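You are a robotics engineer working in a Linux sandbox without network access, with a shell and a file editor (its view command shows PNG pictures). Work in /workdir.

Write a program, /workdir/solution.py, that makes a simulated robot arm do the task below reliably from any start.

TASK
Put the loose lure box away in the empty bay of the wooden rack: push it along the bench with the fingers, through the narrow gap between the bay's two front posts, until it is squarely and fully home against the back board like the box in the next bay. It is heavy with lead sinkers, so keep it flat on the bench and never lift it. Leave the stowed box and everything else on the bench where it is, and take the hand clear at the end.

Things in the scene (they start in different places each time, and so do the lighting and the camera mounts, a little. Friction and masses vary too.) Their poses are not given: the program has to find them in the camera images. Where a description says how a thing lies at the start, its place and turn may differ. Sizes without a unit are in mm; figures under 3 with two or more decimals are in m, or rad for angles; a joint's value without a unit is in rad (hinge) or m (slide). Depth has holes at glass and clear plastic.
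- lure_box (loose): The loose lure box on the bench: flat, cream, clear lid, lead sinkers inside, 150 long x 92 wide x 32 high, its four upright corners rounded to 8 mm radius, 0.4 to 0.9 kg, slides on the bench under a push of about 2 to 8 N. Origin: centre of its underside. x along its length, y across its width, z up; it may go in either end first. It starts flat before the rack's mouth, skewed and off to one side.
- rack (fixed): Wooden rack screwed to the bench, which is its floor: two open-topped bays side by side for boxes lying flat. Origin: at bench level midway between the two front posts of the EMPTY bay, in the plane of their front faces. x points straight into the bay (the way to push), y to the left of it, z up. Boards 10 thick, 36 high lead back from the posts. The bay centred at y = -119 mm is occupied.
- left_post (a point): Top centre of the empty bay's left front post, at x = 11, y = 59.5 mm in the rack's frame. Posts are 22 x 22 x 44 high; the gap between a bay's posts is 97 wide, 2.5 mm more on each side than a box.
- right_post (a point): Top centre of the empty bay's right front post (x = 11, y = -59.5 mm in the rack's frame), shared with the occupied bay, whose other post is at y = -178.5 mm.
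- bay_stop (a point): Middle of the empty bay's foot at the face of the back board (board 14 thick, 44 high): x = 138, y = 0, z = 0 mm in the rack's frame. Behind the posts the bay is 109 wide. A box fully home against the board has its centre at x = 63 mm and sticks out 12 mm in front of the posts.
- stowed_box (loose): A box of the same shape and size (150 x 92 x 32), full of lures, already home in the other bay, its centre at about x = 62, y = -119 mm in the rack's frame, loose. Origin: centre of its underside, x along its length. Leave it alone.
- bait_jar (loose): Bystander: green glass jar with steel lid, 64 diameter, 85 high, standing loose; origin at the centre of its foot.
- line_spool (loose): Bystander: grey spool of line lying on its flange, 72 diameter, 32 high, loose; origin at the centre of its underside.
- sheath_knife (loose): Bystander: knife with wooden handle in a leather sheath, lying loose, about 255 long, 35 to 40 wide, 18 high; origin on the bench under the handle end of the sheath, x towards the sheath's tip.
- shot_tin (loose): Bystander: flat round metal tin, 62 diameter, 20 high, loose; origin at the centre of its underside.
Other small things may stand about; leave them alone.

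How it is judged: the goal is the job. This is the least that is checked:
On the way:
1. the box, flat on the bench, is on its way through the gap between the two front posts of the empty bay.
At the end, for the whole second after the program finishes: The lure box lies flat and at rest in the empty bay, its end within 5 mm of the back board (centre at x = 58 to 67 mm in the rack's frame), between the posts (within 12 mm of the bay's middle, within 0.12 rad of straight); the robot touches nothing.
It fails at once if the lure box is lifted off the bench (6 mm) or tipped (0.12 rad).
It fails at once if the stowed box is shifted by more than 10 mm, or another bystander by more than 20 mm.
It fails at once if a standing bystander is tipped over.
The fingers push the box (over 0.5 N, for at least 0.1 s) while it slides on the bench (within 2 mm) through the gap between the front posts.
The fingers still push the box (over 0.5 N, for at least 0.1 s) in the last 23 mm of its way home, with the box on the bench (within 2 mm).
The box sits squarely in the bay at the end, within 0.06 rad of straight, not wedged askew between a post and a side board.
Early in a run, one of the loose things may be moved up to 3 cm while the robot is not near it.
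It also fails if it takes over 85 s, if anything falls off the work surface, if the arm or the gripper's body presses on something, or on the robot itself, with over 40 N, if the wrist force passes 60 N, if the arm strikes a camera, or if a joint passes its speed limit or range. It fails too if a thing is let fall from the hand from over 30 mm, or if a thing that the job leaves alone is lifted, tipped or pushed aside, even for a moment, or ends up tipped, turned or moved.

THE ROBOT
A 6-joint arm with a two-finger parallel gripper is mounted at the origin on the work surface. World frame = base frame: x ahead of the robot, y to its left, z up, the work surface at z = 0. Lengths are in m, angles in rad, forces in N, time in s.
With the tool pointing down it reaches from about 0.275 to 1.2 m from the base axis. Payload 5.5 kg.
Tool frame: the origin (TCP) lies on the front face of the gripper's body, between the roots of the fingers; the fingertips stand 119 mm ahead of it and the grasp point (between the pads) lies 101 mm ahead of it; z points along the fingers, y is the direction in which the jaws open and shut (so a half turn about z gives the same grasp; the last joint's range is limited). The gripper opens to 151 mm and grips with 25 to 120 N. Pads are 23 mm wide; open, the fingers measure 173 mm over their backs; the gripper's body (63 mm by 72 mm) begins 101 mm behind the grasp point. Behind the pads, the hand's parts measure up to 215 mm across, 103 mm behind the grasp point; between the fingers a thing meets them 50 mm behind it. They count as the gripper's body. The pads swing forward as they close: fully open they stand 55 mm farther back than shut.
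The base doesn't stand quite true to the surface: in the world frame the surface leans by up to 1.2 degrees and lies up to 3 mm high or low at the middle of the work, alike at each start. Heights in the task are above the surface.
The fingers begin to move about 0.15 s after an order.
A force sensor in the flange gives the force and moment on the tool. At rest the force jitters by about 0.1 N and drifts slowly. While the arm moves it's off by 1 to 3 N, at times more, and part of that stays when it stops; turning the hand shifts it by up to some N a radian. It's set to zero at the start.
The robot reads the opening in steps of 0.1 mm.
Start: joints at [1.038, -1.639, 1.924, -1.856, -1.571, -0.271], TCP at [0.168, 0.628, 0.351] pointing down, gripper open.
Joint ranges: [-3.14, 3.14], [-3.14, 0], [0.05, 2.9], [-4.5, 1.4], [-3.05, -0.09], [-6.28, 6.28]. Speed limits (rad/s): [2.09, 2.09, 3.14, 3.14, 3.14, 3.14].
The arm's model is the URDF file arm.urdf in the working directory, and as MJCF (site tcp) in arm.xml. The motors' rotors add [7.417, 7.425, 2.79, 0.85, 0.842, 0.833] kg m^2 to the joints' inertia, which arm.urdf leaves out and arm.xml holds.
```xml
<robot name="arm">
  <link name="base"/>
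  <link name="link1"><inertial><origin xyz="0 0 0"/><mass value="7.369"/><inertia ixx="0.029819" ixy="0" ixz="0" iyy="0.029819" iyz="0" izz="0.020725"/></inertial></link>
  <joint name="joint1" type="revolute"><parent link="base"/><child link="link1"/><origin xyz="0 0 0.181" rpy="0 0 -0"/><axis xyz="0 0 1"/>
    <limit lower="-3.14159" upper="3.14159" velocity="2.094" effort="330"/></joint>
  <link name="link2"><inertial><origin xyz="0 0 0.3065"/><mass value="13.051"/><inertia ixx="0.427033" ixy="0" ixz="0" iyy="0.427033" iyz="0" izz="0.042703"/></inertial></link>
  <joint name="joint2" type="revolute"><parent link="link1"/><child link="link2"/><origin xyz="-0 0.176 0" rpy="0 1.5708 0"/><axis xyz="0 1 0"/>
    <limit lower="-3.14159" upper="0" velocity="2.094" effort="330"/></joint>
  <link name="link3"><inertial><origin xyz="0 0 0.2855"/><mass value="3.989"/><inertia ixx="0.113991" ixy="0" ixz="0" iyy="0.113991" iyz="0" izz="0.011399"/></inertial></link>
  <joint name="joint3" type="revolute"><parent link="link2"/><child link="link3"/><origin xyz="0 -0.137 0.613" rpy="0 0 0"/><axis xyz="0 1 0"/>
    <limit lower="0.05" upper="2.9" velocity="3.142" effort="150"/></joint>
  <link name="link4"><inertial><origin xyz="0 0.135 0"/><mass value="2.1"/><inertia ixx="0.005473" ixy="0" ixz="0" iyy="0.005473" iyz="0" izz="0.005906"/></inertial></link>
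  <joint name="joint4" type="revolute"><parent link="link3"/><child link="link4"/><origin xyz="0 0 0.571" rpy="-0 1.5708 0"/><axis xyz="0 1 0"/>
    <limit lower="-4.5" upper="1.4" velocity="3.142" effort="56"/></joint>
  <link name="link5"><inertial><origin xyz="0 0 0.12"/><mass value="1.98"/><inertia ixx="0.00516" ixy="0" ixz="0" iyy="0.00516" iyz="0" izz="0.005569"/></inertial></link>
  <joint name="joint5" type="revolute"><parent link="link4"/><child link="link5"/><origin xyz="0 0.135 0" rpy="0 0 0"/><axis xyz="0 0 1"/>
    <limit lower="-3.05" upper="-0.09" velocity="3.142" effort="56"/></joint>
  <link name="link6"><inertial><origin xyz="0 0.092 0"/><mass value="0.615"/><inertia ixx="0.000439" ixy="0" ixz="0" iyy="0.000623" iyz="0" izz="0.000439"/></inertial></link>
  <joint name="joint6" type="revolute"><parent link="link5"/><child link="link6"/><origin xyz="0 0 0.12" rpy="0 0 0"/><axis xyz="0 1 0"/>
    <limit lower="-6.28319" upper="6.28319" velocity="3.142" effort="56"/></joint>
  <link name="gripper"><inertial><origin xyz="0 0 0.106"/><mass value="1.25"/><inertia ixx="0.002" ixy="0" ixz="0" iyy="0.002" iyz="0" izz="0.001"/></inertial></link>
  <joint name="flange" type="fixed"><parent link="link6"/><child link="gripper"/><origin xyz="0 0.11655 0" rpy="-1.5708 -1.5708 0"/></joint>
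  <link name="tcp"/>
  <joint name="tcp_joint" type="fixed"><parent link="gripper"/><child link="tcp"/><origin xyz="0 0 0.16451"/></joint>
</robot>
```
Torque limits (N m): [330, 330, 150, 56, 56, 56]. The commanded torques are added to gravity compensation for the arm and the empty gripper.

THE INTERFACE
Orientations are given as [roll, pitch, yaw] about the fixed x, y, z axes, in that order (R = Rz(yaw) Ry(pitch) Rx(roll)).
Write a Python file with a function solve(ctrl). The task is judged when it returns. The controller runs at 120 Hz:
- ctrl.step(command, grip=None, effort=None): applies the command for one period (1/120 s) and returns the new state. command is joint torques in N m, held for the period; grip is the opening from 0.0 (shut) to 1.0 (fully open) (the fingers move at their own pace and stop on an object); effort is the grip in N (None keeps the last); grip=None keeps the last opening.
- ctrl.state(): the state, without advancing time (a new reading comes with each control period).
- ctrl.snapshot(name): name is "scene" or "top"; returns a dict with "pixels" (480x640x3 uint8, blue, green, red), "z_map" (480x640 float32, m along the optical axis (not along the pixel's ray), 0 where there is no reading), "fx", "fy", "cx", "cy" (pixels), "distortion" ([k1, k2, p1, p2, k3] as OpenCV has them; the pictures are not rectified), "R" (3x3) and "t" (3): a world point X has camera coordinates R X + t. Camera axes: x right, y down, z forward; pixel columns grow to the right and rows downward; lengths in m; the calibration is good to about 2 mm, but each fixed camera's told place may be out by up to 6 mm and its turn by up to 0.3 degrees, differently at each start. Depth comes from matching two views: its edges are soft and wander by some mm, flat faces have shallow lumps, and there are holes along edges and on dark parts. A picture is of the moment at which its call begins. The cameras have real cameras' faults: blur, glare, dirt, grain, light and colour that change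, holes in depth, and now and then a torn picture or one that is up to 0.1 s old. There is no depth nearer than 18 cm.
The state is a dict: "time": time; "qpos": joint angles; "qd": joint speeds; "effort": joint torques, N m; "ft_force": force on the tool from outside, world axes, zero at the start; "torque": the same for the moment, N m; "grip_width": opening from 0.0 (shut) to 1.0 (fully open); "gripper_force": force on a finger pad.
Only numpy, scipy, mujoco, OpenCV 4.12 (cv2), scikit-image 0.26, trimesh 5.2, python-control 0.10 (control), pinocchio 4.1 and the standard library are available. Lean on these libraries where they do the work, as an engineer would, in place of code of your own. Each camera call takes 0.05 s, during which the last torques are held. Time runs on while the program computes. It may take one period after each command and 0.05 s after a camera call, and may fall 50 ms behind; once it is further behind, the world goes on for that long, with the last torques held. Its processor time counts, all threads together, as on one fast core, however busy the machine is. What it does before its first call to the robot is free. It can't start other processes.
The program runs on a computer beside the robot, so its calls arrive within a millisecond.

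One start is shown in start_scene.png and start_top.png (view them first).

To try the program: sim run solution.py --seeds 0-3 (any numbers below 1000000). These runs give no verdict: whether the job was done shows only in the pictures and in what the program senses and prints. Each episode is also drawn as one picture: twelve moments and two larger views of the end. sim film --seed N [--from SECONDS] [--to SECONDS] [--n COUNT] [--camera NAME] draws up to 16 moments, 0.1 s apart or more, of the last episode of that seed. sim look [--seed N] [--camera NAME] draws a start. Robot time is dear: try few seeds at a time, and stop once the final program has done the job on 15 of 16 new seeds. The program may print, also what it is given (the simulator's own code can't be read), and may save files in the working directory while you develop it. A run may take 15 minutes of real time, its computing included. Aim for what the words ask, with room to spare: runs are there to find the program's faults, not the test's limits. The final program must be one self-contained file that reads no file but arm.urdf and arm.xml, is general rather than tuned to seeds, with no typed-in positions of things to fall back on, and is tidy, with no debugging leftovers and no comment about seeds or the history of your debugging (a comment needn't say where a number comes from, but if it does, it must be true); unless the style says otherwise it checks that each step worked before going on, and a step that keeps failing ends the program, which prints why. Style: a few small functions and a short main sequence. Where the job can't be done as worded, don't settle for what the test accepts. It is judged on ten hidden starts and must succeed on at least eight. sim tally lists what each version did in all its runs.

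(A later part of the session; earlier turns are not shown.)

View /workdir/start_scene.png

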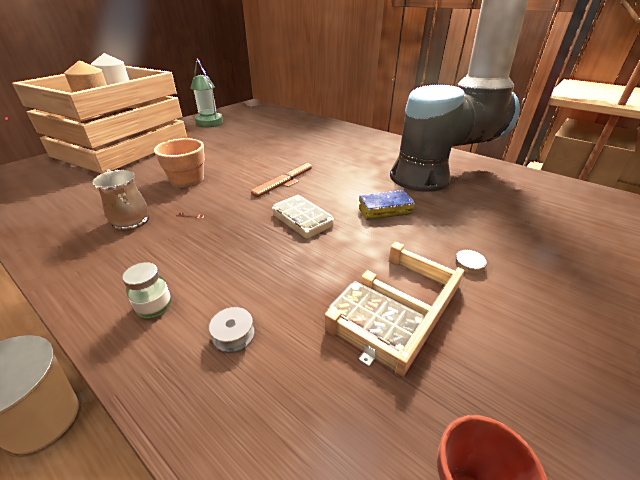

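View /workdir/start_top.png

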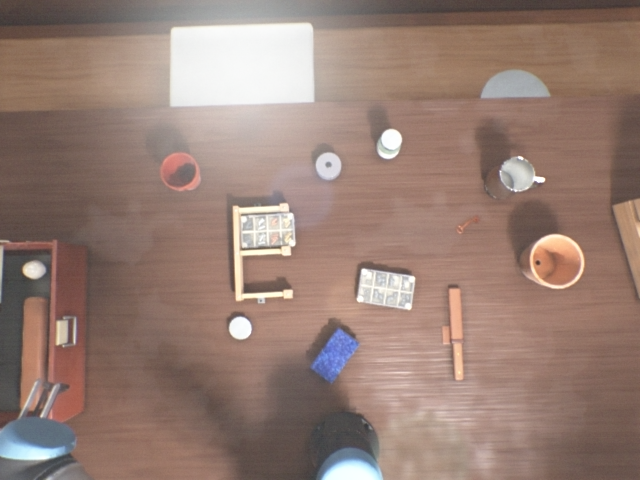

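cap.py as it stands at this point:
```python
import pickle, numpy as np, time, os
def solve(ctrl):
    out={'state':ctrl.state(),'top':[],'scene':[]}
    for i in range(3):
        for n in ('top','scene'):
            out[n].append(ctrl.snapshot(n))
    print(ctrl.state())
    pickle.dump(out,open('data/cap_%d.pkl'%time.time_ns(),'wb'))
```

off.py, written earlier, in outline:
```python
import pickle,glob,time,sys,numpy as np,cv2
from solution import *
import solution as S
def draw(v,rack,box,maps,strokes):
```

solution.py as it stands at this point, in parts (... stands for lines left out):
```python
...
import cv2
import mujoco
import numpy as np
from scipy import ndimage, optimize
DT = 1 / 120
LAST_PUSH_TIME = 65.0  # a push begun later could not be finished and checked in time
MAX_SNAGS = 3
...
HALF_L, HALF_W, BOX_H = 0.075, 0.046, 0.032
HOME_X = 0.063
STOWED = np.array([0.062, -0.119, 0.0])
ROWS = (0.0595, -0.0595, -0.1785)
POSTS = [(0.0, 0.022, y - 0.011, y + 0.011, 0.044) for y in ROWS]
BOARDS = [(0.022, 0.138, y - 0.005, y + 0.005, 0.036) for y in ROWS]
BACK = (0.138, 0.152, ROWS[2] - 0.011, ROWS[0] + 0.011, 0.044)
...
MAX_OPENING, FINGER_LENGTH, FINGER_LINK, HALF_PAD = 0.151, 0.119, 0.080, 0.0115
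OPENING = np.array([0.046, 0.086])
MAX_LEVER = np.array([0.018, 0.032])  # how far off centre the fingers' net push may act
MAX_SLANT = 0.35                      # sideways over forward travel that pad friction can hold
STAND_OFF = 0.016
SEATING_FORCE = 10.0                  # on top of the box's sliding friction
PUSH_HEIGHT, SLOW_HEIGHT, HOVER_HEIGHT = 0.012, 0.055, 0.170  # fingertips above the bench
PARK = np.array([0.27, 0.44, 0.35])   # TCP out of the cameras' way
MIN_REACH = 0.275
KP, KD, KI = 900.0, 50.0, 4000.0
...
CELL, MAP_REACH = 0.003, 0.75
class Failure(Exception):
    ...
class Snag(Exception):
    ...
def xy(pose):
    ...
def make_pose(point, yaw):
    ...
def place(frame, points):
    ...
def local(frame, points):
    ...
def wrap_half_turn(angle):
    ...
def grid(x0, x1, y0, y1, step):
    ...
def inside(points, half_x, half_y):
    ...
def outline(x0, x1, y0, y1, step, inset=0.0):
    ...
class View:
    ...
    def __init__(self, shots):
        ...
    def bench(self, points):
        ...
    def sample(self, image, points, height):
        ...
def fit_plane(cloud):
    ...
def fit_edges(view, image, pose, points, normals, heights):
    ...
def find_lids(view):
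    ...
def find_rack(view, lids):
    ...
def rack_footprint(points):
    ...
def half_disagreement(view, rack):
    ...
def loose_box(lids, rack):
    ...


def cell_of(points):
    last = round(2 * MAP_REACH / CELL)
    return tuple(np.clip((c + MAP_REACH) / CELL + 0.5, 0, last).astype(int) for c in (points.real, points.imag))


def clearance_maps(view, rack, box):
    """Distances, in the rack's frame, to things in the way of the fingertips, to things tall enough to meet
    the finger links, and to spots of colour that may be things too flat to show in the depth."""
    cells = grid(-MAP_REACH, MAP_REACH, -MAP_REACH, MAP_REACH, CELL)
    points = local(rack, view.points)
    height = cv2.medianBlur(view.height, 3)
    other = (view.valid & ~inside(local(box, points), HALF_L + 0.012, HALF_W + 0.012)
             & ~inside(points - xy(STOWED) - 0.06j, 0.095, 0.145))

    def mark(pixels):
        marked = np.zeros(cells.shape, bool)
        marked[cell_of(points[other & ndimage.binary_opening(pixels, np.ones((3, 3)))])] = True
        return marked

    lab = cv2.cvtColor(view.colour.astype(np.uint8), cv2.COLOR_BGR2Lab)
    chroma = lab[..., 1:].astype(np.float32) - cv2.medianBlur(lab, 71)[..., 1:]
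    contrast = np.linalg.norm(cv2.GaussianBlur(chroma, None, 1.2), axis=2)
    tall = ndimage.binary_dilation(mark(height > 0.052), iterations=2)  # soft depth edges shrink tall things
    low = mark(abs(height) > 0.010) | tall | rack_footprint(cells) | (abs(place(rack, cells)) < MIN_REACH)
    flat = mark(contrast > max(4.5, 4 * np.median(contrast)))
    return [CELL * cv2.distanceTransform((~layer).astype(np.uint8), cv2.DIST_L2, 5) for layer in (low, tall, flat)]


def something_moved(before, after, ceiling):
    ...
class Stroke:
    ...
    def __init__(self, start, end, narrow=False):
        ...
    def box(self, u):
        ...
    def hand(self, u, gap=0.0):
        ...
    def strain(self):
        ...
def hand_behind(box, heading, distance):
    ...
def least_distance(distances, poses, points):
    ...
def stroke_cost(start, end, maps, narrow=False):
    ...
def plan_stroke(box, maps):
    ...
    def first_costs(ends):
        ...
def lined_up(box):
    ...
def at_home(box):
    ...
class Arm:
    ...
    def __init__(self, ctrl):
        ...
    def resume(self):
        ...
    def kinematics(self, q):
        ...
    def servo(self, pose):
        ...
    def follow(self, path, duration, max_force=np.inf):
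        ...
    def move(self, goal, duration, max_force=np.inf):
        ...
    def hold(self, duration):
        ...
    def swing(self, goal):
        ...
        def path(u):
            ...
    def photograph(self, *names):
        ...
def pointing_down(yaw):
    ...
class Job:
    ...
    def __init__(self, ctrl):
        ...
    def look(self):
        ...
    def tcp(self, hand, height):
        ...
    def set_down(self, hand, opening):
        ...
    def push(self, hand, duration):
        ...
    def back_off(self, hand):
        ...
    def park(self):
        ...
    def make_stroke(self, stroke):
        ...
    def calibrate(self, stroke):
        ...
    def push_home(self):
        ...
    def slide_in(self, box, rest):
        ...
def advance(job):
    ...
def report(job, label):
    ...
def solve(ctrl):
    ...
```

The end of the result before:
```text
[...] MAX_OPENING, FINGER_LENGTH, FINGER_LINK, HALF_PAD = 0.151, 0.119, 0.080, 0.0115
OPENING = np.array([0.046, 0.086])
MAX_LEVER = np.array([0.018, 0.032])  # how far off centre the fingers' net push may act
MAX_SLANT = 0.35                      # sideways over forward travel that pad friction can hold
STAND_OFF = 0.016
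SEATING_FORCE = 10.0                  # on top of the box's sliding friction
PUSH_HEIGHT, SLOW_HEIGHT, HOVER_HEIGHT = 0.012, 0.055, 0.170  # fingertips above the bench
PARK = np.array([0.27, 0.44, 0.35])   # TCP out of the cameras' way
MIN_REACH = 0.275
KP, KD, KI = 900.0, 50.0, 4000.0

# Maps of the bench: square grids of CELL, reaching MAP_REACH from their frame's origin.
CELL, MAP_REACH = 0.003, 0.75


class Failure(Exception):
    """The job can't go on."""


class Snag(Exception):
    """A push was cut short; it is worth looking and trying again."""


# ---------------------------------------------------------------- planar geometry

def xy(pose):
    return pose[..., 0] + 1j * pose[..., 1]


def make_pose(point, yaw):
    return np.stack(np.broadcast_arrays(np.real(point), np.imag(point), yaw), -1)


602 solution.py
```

```bash
cd /workdir; sed -i "s/range(3)/range(5)/; s/cap_%d/det_%d/; /print/d" cap.py; sim run cap.py --seeds 101,102 | tail -1; cat > det.py <<'E'
from off import *
I=[]
for f in sorted(glob.glob('data/det*')):
    d=pickle.load(open(f,'rb'));v=View(d['top']);l=find_lids(v);rack=find_rack(v,l);b0=loose_box(l,rack);maps=clearance_maps(v,rack,b0)
    for b in (b0,b0+[0,.023,0]):
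        ss=[]
        while not lined_up(b): s=plan_stroke(b,maps);ss.append(s);b=s.end;print(f,b0,b)
        I.append(draw(v,rack,b,maps,ss))
cv2.imwrite('t.png',np.vstack([np.hstack(I[:2]),np.hstack(I[2:])]))
E
python3 det.py
```

View /workdir/t.png

View /workdir/pics/film_22_102.png

```text
2 run
data/det_1799219919750062270.pkl [-0.2859  0.0275  0.0216] [-0.1324  0.0303 -0.0044]
data/det_1799219919750062270.pkl [-0.2859  0.0275  0.0216] [-0.13  0.    0.  ]
data/det_1799219919750062270.pkl [-0.2859  0.0275  0.0216] [-0.2834  0.0335  0.0807]
data/det_1799219919750062270.pkl [-0.2859  0.0275  0.0216] [-0.1247  0.036  -0.1039]
data/det_1799219919750062270.pkl [-0.2859  0.0275  0.0216] [-0.125  0.     0.   ]
data/det_1799219919880909815.pkl [-0.2024  0.0162  0.1036] [-0.1324  0.0303 -0.0044]
data/det_1799219919880909815.pkl [-0.2024  0.0162  0.1036] [-0.13  0.    0.  ]
data/det_1799219919880909815.pkl [-0.2024  0.0162  0.1036] [-0.1354  0.0467  0.117 ]
data/det_1799219919880909815.pkl [-0.2024  0.0162  0.1036] [-0.13  0.    0.  ]
```

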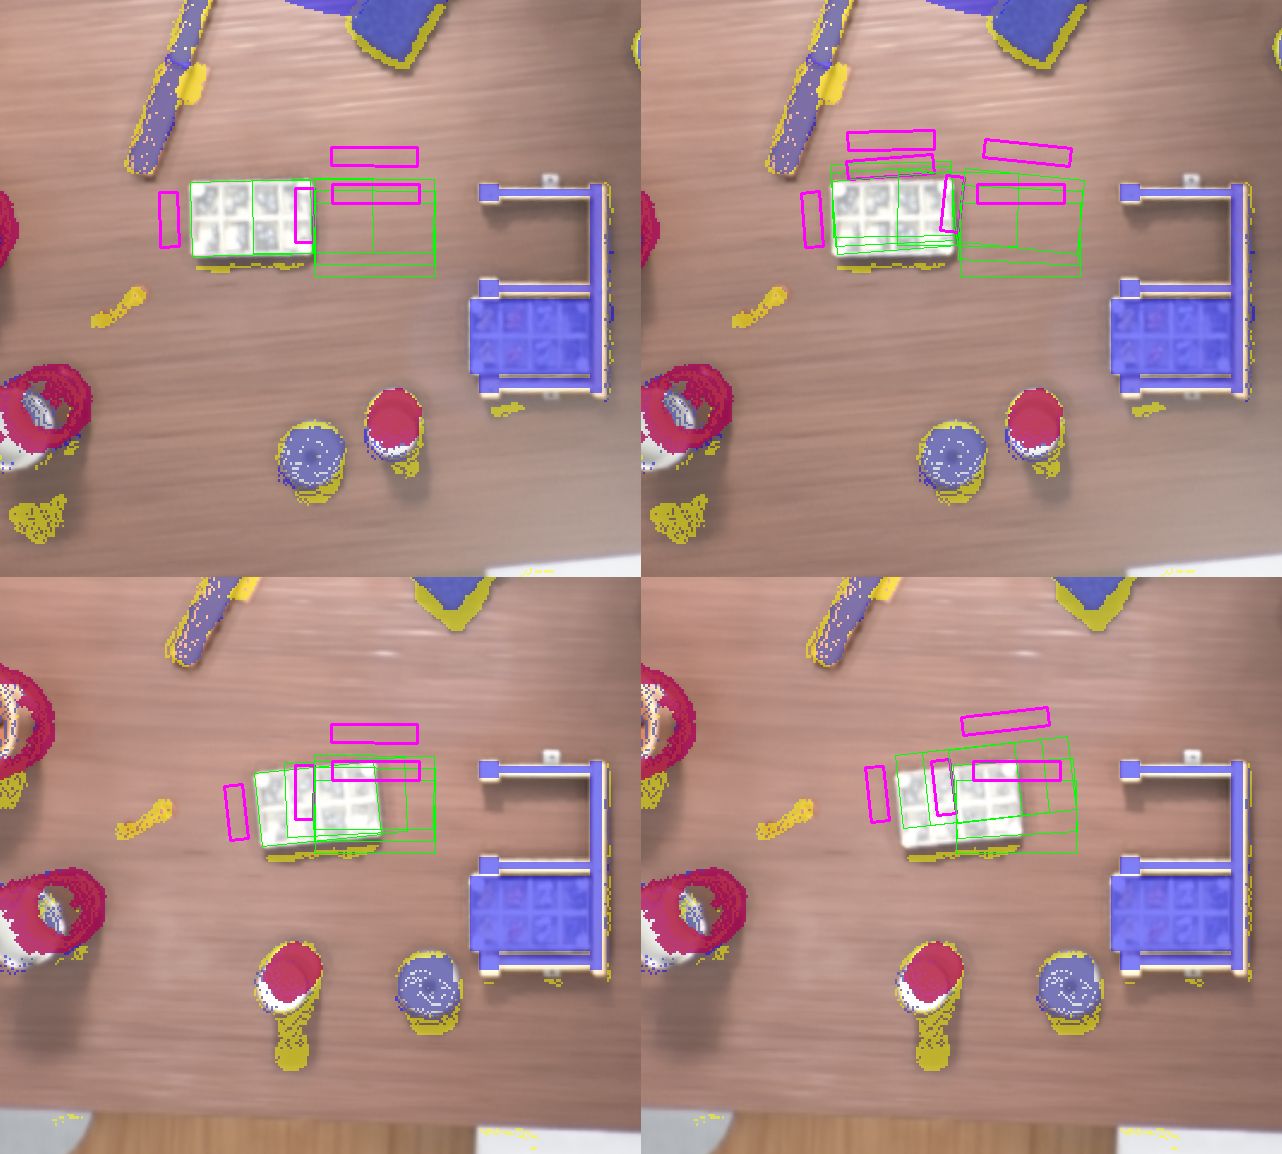

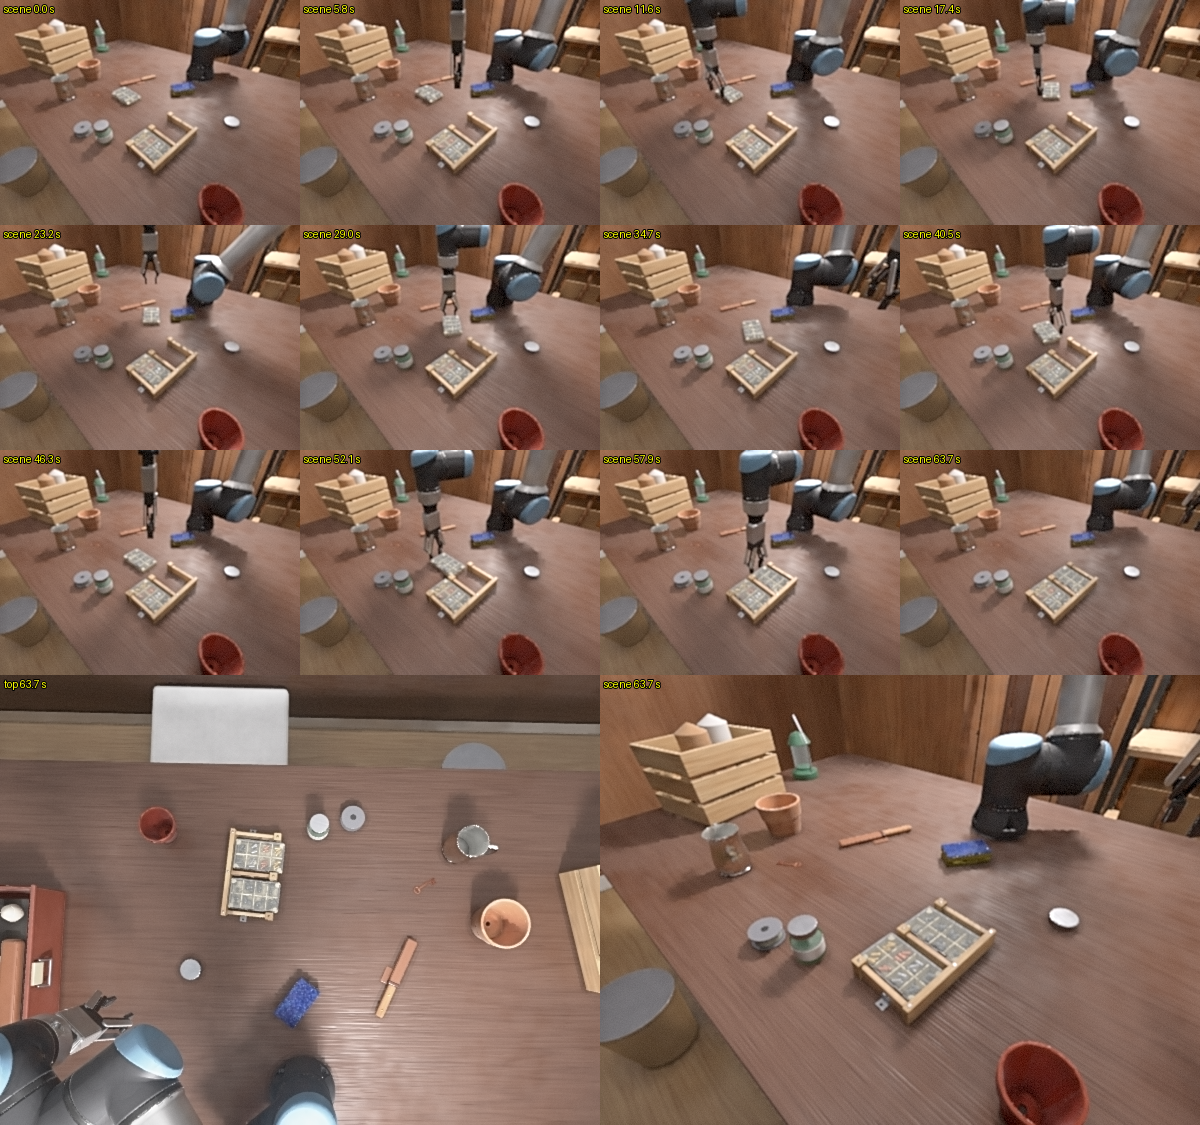

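```bash
cd /workdir; python3 - <<'E'
s=open('solution.py').read()
def rep(a,b):
    global s
    assert s.count(a)==1,a
    s=s.replace(a,b)
rep("""    lab = cv2.cvtColor(view.colour.astype(np.uint8), cv2.COLOR_BGR2Lab)
    chroma = lab[..., 1:].astype(np.float32) - cv2.medianBlur(lab, 71)[..., 1:]
    contrast = np.linalg.norm(cv2.GaussianBlur(chroma, None, 1.2), axis=2)
""","")
rep("mark(contrast > max(4.5, 4 * np.median(contrast)))","mark(colour_spots(view))")
rep("def clearance_maps(",'''def colour_spots(view):
    """Pixels whose colour differs from their surroundings', other than shadows, which are darker and greyer."""
    lab = cv2.cvtColor(view.colour.astype(np.uint8), cv2.COLOR_BGR2Lab)
    here, around = cv2.GaussianBlur(lab - 128.0, None, 1.2), cv2.medianBlur(lab, 71) - 128.0
    contrast, tint, tint_around = (np.linalg.norm(image[..., 1:], axis=2) for image in (here - around, here, around))
    shadow = (here[..., 0] < around[..., 0]) & (tint < tint_around + 1)
    return (contrast > max(4.5, 4 * np.median(contrast))) & ~shadow


def clearance_maps(''')
open('solution.py','w').write(s)
E
mkdir -p data/all; cp data/cap* data/det* data/old/run_17992182* data/all; OMP_NUM_THREADS=1 python3 off.py 'data/all/*' | grep -E '^     \[|stowed' ; python3 -c "
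import cv2;i=cv2.imread('t.png');cv2.imwrite('t.png',cv2.resize(i,None,fx=.8,fy=.8,interpolation=cv2.INTER_AREA))"
```

View /workdir/t.png

```text
 data/all/cap_1799216795278510476.pkl [0.56   0.0687 1.6043] [-0.2778 -0.0412  0.0656] stowed (62-118.9j) -0.0008
     [-0.125  0.     0.   ] 0.0 0.8445950434985172
 data/all/cap_1799216795377009612.pkl [0.4365 0.2073 1.7672] [-0.3686 -0.1159  0.1504] stowed (62-118.6j) 0.0024
     [-0.1693 -0.1251 -0.5532] 0.0 0.4478321423871837
     [-0.125  0.     0.   ] 1.5707963267948966 0.18246603618845728
 data/all/cap_1799216796677298946.pkl [0.5805 0.0994 1.3517] [-0.2099 -0.0311 -0.2884] stowed (62-118.7j) 0.0011
     [-0.1345 -0.0579 -0.2701] 0.0 0.18452738347691192
     [-0.125  0.     0.   ] 1.5707963267948966 0.2651806858996239
 data/all/cap_1799216797226722449.pkl [0.5305 0.1662 1.3883] [-0.2086 -0.1238 -0.0858] stowed (62-118.6j) -0.0085
     [-0.1975  0.      0.    ] 1.5707963267948966 0.13389142892982606
     [-0.125  0.     0.   ] 0.0 0.0
 data/all/cap_1799216816764647156.pkl [0.5339 0.101  1.4673] [-0.2106  0.0795 -0.0538] stowed (62-119.9j) 0.003
     [-0.209  0.     0.   ] -1.5707963267948966 0.132025729736867
     [-0.125  0.     0.   ] 0.0 0.0
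 data/all/cap_1799216816771768782.pkl [0.5829 0.0952 1.3792] [-0.1812 -0.1468  0.2997] stowed (62-119.2j) 0.0015
     [-0.3539 -0.2352  1.1089] 3.141592653589793 0.6723051428380772
     [-0.11  0.    0.  ] 0.0 0.6172392777741939
 data/all/det_1799219919750062270.pkl [0.5656 0.092  1.4805] [-0.2859  0.0275  0.0216] stowed (62-119.8j) -0.0016
     [-0.125  0.     0.   ] 0.0 0.8013710079905613
 data/all/det_1799219919880909815.pkl [0.5847 0.0486 1.6087] [-0.2024  0.0162  0.1036] stowed (62-119.8j) 0.0011
     [-0.2011 -0.0058  0.0776] -1.5707963267948966 0.12503233715206236
     [-0.125  0.     0.   ] 0.0 0.1647048780851626
 data/all/run_1799218249329676961.pkl [0.5597 0.1752 1.6929] [-0.378   0.1735 -0.9627] stowed (62-120.1j) 0.0029
     [-0.125  0.     0.   ] 0.0 0.44866285917795956
 data/all/run_1799218264746613245.pkl [0.4714 0.1344 1.4951] [-0.122   0.0389 -0.1904] stowed (62-119.4j) -0.0059
     [-0.0914  0.0275 -0.0591] 0.0 0.6722240038680012
     [-0.095  0.     0.   ] -1.5707963267948966 0.2864036132882018
 data/all/run_1799218285853676151.pkl [0.5003 0.2317 1.7281] [-0.3892 -0.0927 -0.3949] stowed (62-119.5j) 0.0031
     [-0.4845 -0.0547  0.1553] 3.141592653589793 0.7594313648364299
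     [-0.13  0.    0.  ] 0.0 0.21579497943384812
 data/all/run_1799218292280233261.pkl [0.4347 0.2517 1.3646] [-0.3997 -0.2336  0.1794] stowed (62-118.5j) -0.0039
     [-0.4098 -0.1719  0.3233] 1.5707963267948966 0.25546491256914344
     [-0.1327 -0.0584  0.1037] 0.0 0.5062766243928725
     [-0.135  0.     0.   ] 1.5707963267948966 0.13428093631624788
```

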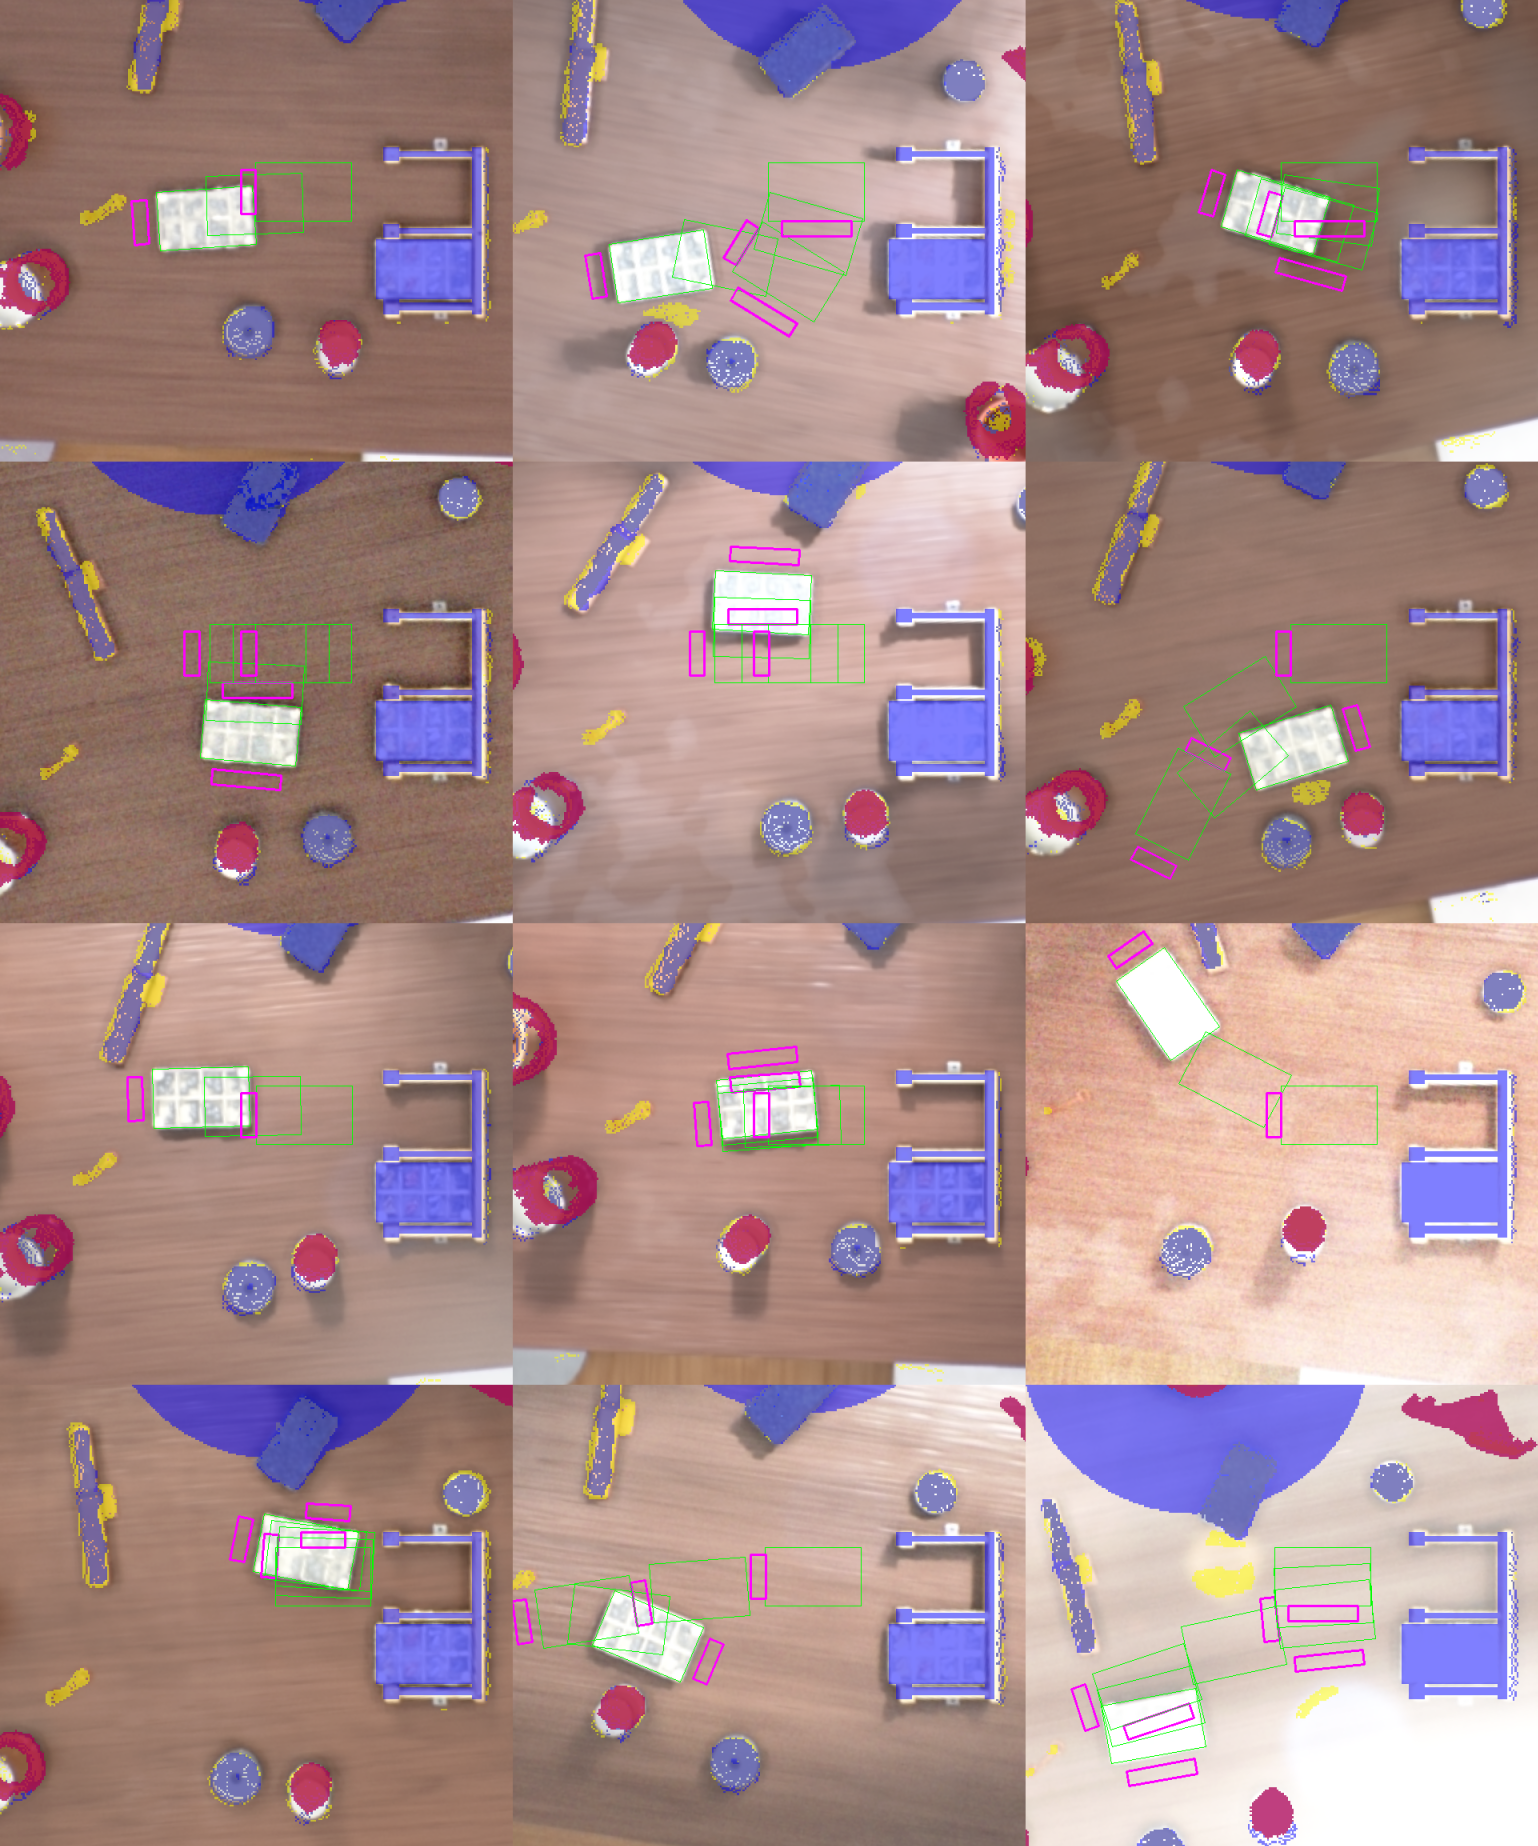

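```bash
cd /workdir; sim run solution.py --seeds 200-203 | grep -v drawn; sim run solution.py --seeds 204-207 | grep -v drawn; sim tally | tail -1
```

```text
seed 200: ran (51.69 s, 2.6 s of it while the program computed)
  peaks (forces smoothed over 0.04 s; joint_speed as a share of its limit): {'wrist_N': 21.11, 'joint_speed': 0.69}
  printed:
    1 s: box at x = -317.0 mm, y = -101.5 mm, yaw = 0.016 rad in the rack's frame
    snag: something on the bench has moved
    9 s: box at x = -291.1 mm, y = -95.2 mm, yaw = 0.014 rad in the rack's frame
    20 s: box at x = -295.7 mm, y = -19.0 mm, yaw = 0.151 rad in the rack's frame
    33 s: box at x = -126.0 mm, y = -0.2 mm, yaw = 0.000 rad in the rack's frame
    home: box at x = 62.3 mm, y = -0.4 mm, yaw = -0.005 rad in the rack's frame
seed 201: ran (43.13 s, 1.81 s of it while the program computed)
  peaks (forces smoothed over 0.04 s; joint_speed as a share of its limit): {'wrist_N': 20.15, 'joint_speed': 0.68}
  printed:
    1 s: box at x = -224.7 mm, y = -85.3 mm, yaw = -0.077 rad in the rack's frame
    13 s: box at x = -213.3 mm, y = 1.5 mm, yaw = 0.001 rad in the rack's frame
    25 s: box at x = -118.9 mm, y = -0.0 mm, yaw = -0.006 rad in the rack's frame
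    home: box at x = 63.2 mm, y = -0.8 mm, yaw = -0.002 rad in the rack's frame
seed 202: ran (42.53 s, 1.56 s of it while the program computed)
  peaks (forces smoothed over 0.04 s; joint_speed as a share of its limit): {'wrist_N': 19.19, 'joint_speed': 0.71}
  printed:
    1 s: box at x = -199.4 mm, y = -78.0 mm, yaw = 0.292 rad in the rack's frame
    12 s: box at x = -208.4 mm, y = -0.5 mm, yaw = 0.002 rad in the rack's frame
    24 s: box at x = -125.2 mm, y = 0.1 mm, yaw = 0.002 rad in the rack's frame
    home: box at x = 62.8 mm, y = -0.1 mm, yaw = 0.002 rad in the rack's frame
seed 203: ran (52.04 s, 2.56 s of it while the program computed)
  peaks (forces smoothed over 0.04 s; joint_speed as a share of its limit): {'wrist_N': 19.93, 'joint_speed': 0.69}
  printed:
    1 s: box at x = -392.6 mm, y = -76.5 mm, yaw = -0.174 rad in the rack's frame
    snag: something on the bench has moved
    7 s: box at x = -388.1 mm, y = -96.9 mm, yaw = -0.176 rad in the rack's frame
    19 s: box at x = -383.0 mm, y = -42.5 mm, yaw = 0.148 rad in the rack's frame
    34 s: box at x = -121.6 mm, y = 0.8 mm, yaw = 0.001 rad in the rack's frame
    home: box at x = 62.9 mm, y = 0.7 mm, yaw = 0.002 rad in the rack's frame
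4 run
seed 204: ran (39.88 s, 1.39 s of it while the program computed)
  peaks (forces smoothed over 0.04 s; joint_speed as a share of its limit): {'wrist_N': 20.11, 'joint_speed': 0.68}
  printed:
    1 s: box at x = -176.5 mm, y = -175.2 mm, yaw = -0.318 rad in the rack's frame
    snag: something on the bench has moved
    8 s: box at x = -196.0 mm, y = -193.6 mm, yaw = -0.313 rad in the rack's frame
    22 s: box at x = -136.2 mm, y = -1.7 mm, yaw = -0.004 rad in the rack's frame
    home: box at x = 63.5 mm, y = -0.3 mm, yaw = -0.001 rad in the rack's frame
seed 205: ran (48.67 s, 1.7 s of it while the program computed)
  peaks (forces smoothed over 0.04 s; joint_speed as a share of its limit): {'wrist_N': 20.49, 'joint_speed': 0.72}
  printed:
    1 s: box at x = -214.4 mm, y = -149.5 mm, yaw = 0.279 rad in the rack's frame
    snag: something on the bench has moved
    7 s: box at x = -197.9 mm, y = -139.2 mm, yaw = 0.278 rad in the rack's frame
    19 s: box at x = -208.5 mm, y = -1.2 mm, yaw = 0.000 rad in the rack's frame
    30 s: box at x = -122.5 mm, y = -0.1 mm, yaw = 0.001 rad in the rack's frame
    home: box at x = 62.8 mm, y = 0.3 mm, yaw = 0.001 rad in the rack's frame
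seed 206: ran (51.32 s, 1.94 s of it while the program computed)
  peaks (forces smoothed over 0.04 s; joint_speed as a share of its limit): {'wrist_N': 20.36, 'joint_speed': 0.7}
  printed:
    1 s: box at x = -337.6 mm, y = -83.0 mm, yaw = 0.206 rad in the rack's frame
    snag: something on the bench has moved
    8 s: box at x = -332.4 mm, y = -102.7 mm, yaw = 0.201 rad in the rack's frame
    19 s: box at x = -345.4 mm, y = -40.7 mm, yaw = 0.264 rad in the rack's frame
    33 s: box at x = -121.9 mm, y = 1.8 mm, yaw = 0.001 rad in the rack's frame
    home: box at x = 62.3 mm, y = 0.3 mm, yaw = -0.002 rad in the rack's frame
seed 207: ran (49.63 s, 2.24 s of it while the program computed)
  peaks (forces smoothed over 0.04 s; joint_speed as a share of its limit): {'wrist_N': 20.51, 'joint_speed': 0.68}
  printed:
    1 s: box at x = -220.9 mm, y = -149.9 mm, yaw = 0.018 rad in the rack's frame
    snag: something on the bench has moved
    7 s: box at x = -236.4 mm, y = -155.5 mm, yaw = 0.015 rad in the rack's frame
    19 s: box at x = -137.7 mm, y = -137.6 mm, yaw = -0.277 rad in the rack's frame
    32 s: box at x = -124.3 mm, y = 5.0 mm, yaw = 0.002 rad in the rack's frame
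    home: box at x = 62.6 mm, y = 0.6 mm, yaw = 0.007 rad in the rack's frame
4 run
version 10, solution.py as it stands: 8 runs, on seeds 200-207; peak wrist force 21 N, highest fall 0 mm, largest shift of a thing to be left alone 0 mm
```

```bash
cd /workdir; sim run solution.py --seeds 208-211 | grep -v drawn; sim run solution.py --seeds 212-215 | grep -v drawn; sim tally; python3 -c "
import cv2,glob,numpy as np
I=[cv2.imread(glob.glob('pics/film_*_%d.png'%s)[0])[675+80:675+350,120:560] for s in range(200,216)]
cv2.imwrite('t.png',np.vstack([np.hstack(I[k:k+4]) for k in range(0,16,4)]))"
```

View /workdir/t.png

```text
seed 208: ran (41.4 s, 1.71 s of it while the program computed)
  peaks (forces smoothed over 0.04 s; joint_speed as a share of its limit): {'wrist_N': 19.09, 'joint_speed': 0.68}
  printed:
    1 s: box at x = -342.4 mm, y = -36.2 mm, yaw = 0.274 rad in the rack's frame
    snag: something on the bench has moved
    8 s: box at x = -369.6 mm, y = -46.9 mm, yaw = 0.274 rad in the rack's frame
    23 s: box at x = -122.9 mm, y = -0.1 mm, yaw = 0.007 rad in the rack's frame
    home: box at x = 62.3 mm, y = 0.1 mm, yaw = -0.007 rad in the rack's frame
seed 209: ran (50.98 s, 1.74 s of it while the program computed)
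  peaks (forces smoothed over 0.04 s; joint_speed as a share of its limit): {'wrist_N': 20.56, 'joint_speed': 0.73}
  printed:
    1 s: box at x = -297.8 mm, y = -28.8 mm, yaw = 0.772 rad in the rack's frame
    snag: something on the bench has moved
    9 s: box at x = -291.9 mm, y = -11.4 mm, yaw = 0.775 rad in the rack's frame
    20 s: box at x = -252.1 mm, y = -68.2 mm, yaw = 0.589 rad in the rack's frame
    33 s: box at x = -126.1 mm, y = -1.5 mm, yaw = -0.002 rad in the rack's frame
    home: box at x = 62.9 mm, y = -0.2 mm, yaw = -0.003 rad in the rack's frame
seed 210: ran (38.73 s, 1.62 s of it while the program computed)
  peaks (forces smoothed over 0.04 s; joint_speed as a share of its limit): {'wrist_N': 19.8, 'joint_speed': 0.72}
  printed:
    1 s: box at x = -183.1 mm, y = 138.1 mm, yaw = 0.461 rad in the rack's frame
    snag: something on the bench has moved
    7 s: box at x = -162.8 mm, y = 138.2 mm, yaw = 0.467 rad in the rack's frame
    20 s: box at x = -124.4 mm, y = -1.0 mm, yaw = -0.004 rad in the rack's frame
    home: box at x = 63.7 mm, y = -0.4 mm, yaw = 0.000 rad in the rack's frame
seed 211: ran (37.18 s, 1.6 s of it while the program computed)
  peaks (forces smoothed over 0.04 s; joint_speed as a share of its limit): {'wrist_N': 19.95, 'joint_speed': 0.71}
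  printed:
    1 s: box at x = -248.3 mm, y = 13.5 mm, yaw = -0.180 rad in the rack's frame
    snag: something on the bench has moved
    7 s: box at x = -229.8 mm, y = 4.2 mm, yaw = -0.176 rad in the rack's frame
    19 s: box at x = -123.2 mm, y = -0.2 mm, yaw = -0.001 rad in the rack's frame
    home: box at x = 63.4 mm, y = -0.2 mm, yaw = -0.004 rad in the rack's frame
4 run
seed 212: ran (51.19 s, 2.3 s of it while the program computed)
  peaks (forces smoothed over 0.04 s; joint_speed as a share of its limit): {'wrist_N': 19.2, 'joint_speed': 0.73}
  printed:
    1 s: box at x = -217.3 mm, y = 90.1 mm, yaw = 0.146 rad in the rack's frame
    snag: something on the bench has moved
    9 s: box at x = -210.4 mm, y = 72.2 mm, yaw = 0.147 rad in the rack's frame
    21 s: box at x = -209.3 mm, y = -0.2 mm, yaw = -0.000 rad in the rack's frame
    33 s: box at x = -121.8 mm, y = -0.3 mm, yaw = -0.003 rad in the rack's frame
    home: box at x = 63.3 mm, y = -1.0 mm, yaw = -0.001 rad in the rack's frame
seed 213: ran (38.9 s, 1.29 s of it while the program computed)
  peaks (forces smoothed over 0.04 s; joint_speed as a share of its limit): {'wrist_N': 19.47, 'joint_speed': 0.7}
  printed:
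    1 s: box at x = -246.2 mm, y = -93.4 mm, yaw = 0.329 rad in the rack's frame
    snag: something on the bench has moved
    7 s: box at x = -264.0 mm, y = -90.3 mm, yaw = 0.331 rad in the rack's frame
    21 s: box at x = -92.6 mm, y = 1.4 mm, yaw = 0.010 rad in the rack's frame
    home: box at x = 62.0 mm, y = 0.9 mm, yaw = 0.007 rad in the rack's frame
seed 214: ran (51.04 s, 1.59 s of it while the program computed)
  peaks (forces smoothed over 0.04 s; joint_speed as a share of its limit): {'wrist_N': 18.92, 'joint_speed': 0.68}
  printed:
    1 s: box at x = -356.4 mm, y = -103.8 mm, yaw = -0.545 rad in the rack's frame
    snag: something on the bench has moved
    7 s: box at x = -349.9 mm, y = -83.5 mm, yaw = -0.548 rad in the rack's frame
    19 s: box at x = -323.1 mm, y = -8.2 mm, yaw = 0.047 rad in the rack's frame
    33 s: box at x = -126.5 mm, y = -0.0 mm, yaw = -0.001 rad in the rack's frame
    home: box at x = 63.3 mm, y = -0.3 mm, yaw = 0.000 rad in the rack's frame
seed 215: ran (50.91 s, 1.94 s of it while the program computed)
  peaks (forces smoothed over 0.04 s; joint_speed as a share of its limit): {'wrist_N': 18.96, 'joint_speed': 0.67}
  printed:
    1 s: box at x = -338.8 mm, y = 27.9 mm, yaw = -0.639 rad in the rack's frame
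    snag: something on the bench has moved
    7 s: box at x = -351.1 mm, y = 46.3 mm, yaw = -0.638 rad in the rack's frame
    18 s: box at x = -335.1 mm, y = 66.4 mm, yaw = -0.454 rad in the rack's frame
    33 s: box at x = -121.4 mm, y = -2.2 mm, yaw = -0.005 rad in the rack's frame
    home: box at x = 61.4 mm, y = -1.3 mm, yaw = -0.001 rad in the rack's frame
4 run
version 1, cap.py: 6 runs, on seeds 0-5; peak wrist force 0 N, highest fall 0 mm, largest shift of a thing to be left alone 0 mm
version 2, exp1.py: 1 runs, on seeds 0; peak wrist force 10 N, highest fall 0 mm, largest shift of a thing to be left alone 0 mm
version 3, dev.py: 2 runs, on seeds 0-1; peak wrist force 24 N, highest fall 0 mm, largest shift of a thing to be left alone 0 mm
version 4, dev.py: 4 runs, on seeds 9,11,14,27; peak wrist force 16 N, highest fall 0 mm, largest shift of a thing to be left alone 0 mm
version 5, dev.py: 3 runs, on seeds 0,5,25; peak wrist force 14 N, highest fall 0 mm, largest shift of a thing to be left alone 0 mm
version 6, dev.py: 1 runs, on seeds 3; peak wrist force 14 N, highest fall 0 mm, largest shift of a thing to be left alone 0 mm
version 7, dev.py: 1 runs, on seeds 3; peak wrist force 20 N, highest fall 0 mm, largest shift of a thing to be left alone 0 mm
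version 8, solution.py: 8 runs, on seeds 100-107; peak wrist force 21 N, highest fall 0 mm, largest shift of a thing to be left alone 0 mm
version 9, cap.py: 2 runs, on seeds 101-102; peak wrist force 0 N, highest fall 0 mm, largest shift of a thing to be left alone 0 mm
version 10, solution.py as it stands: 16 runs, on seeds 200-215; peak wrist force 21 N, highest fall 0 mm, largest shift of a thing to be left alone 0 mm
```

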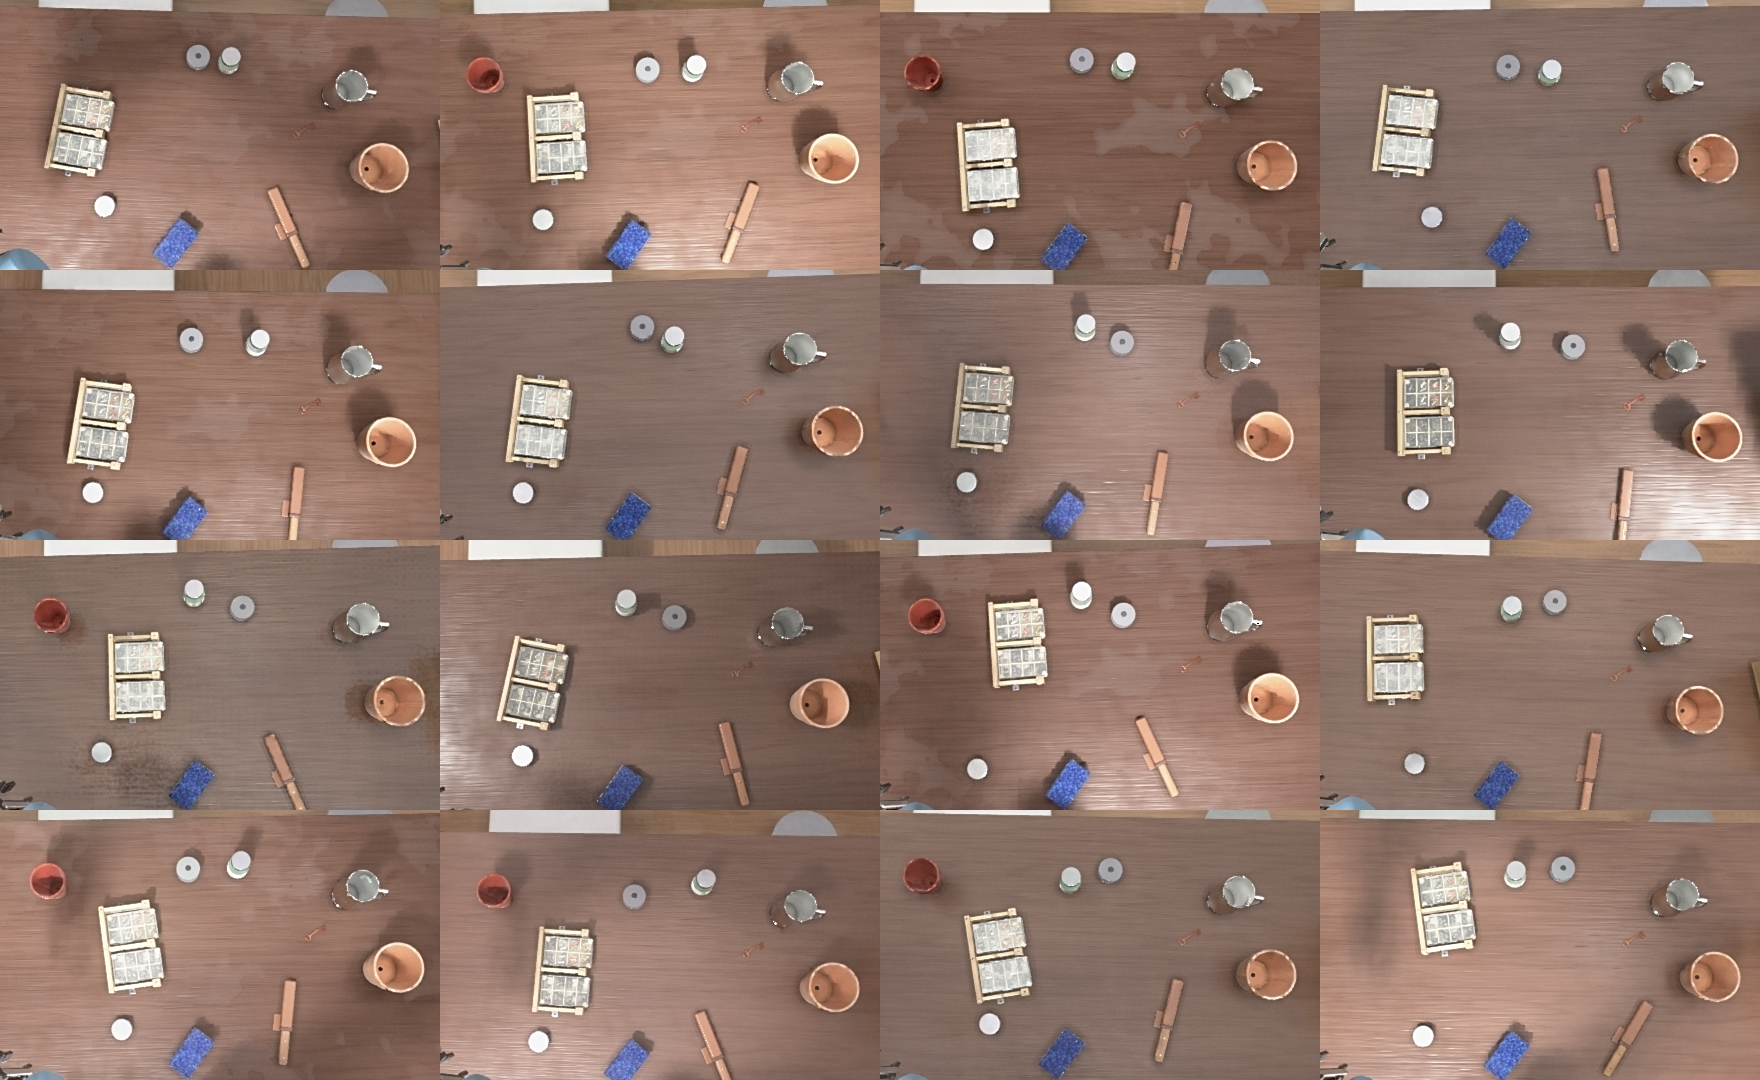

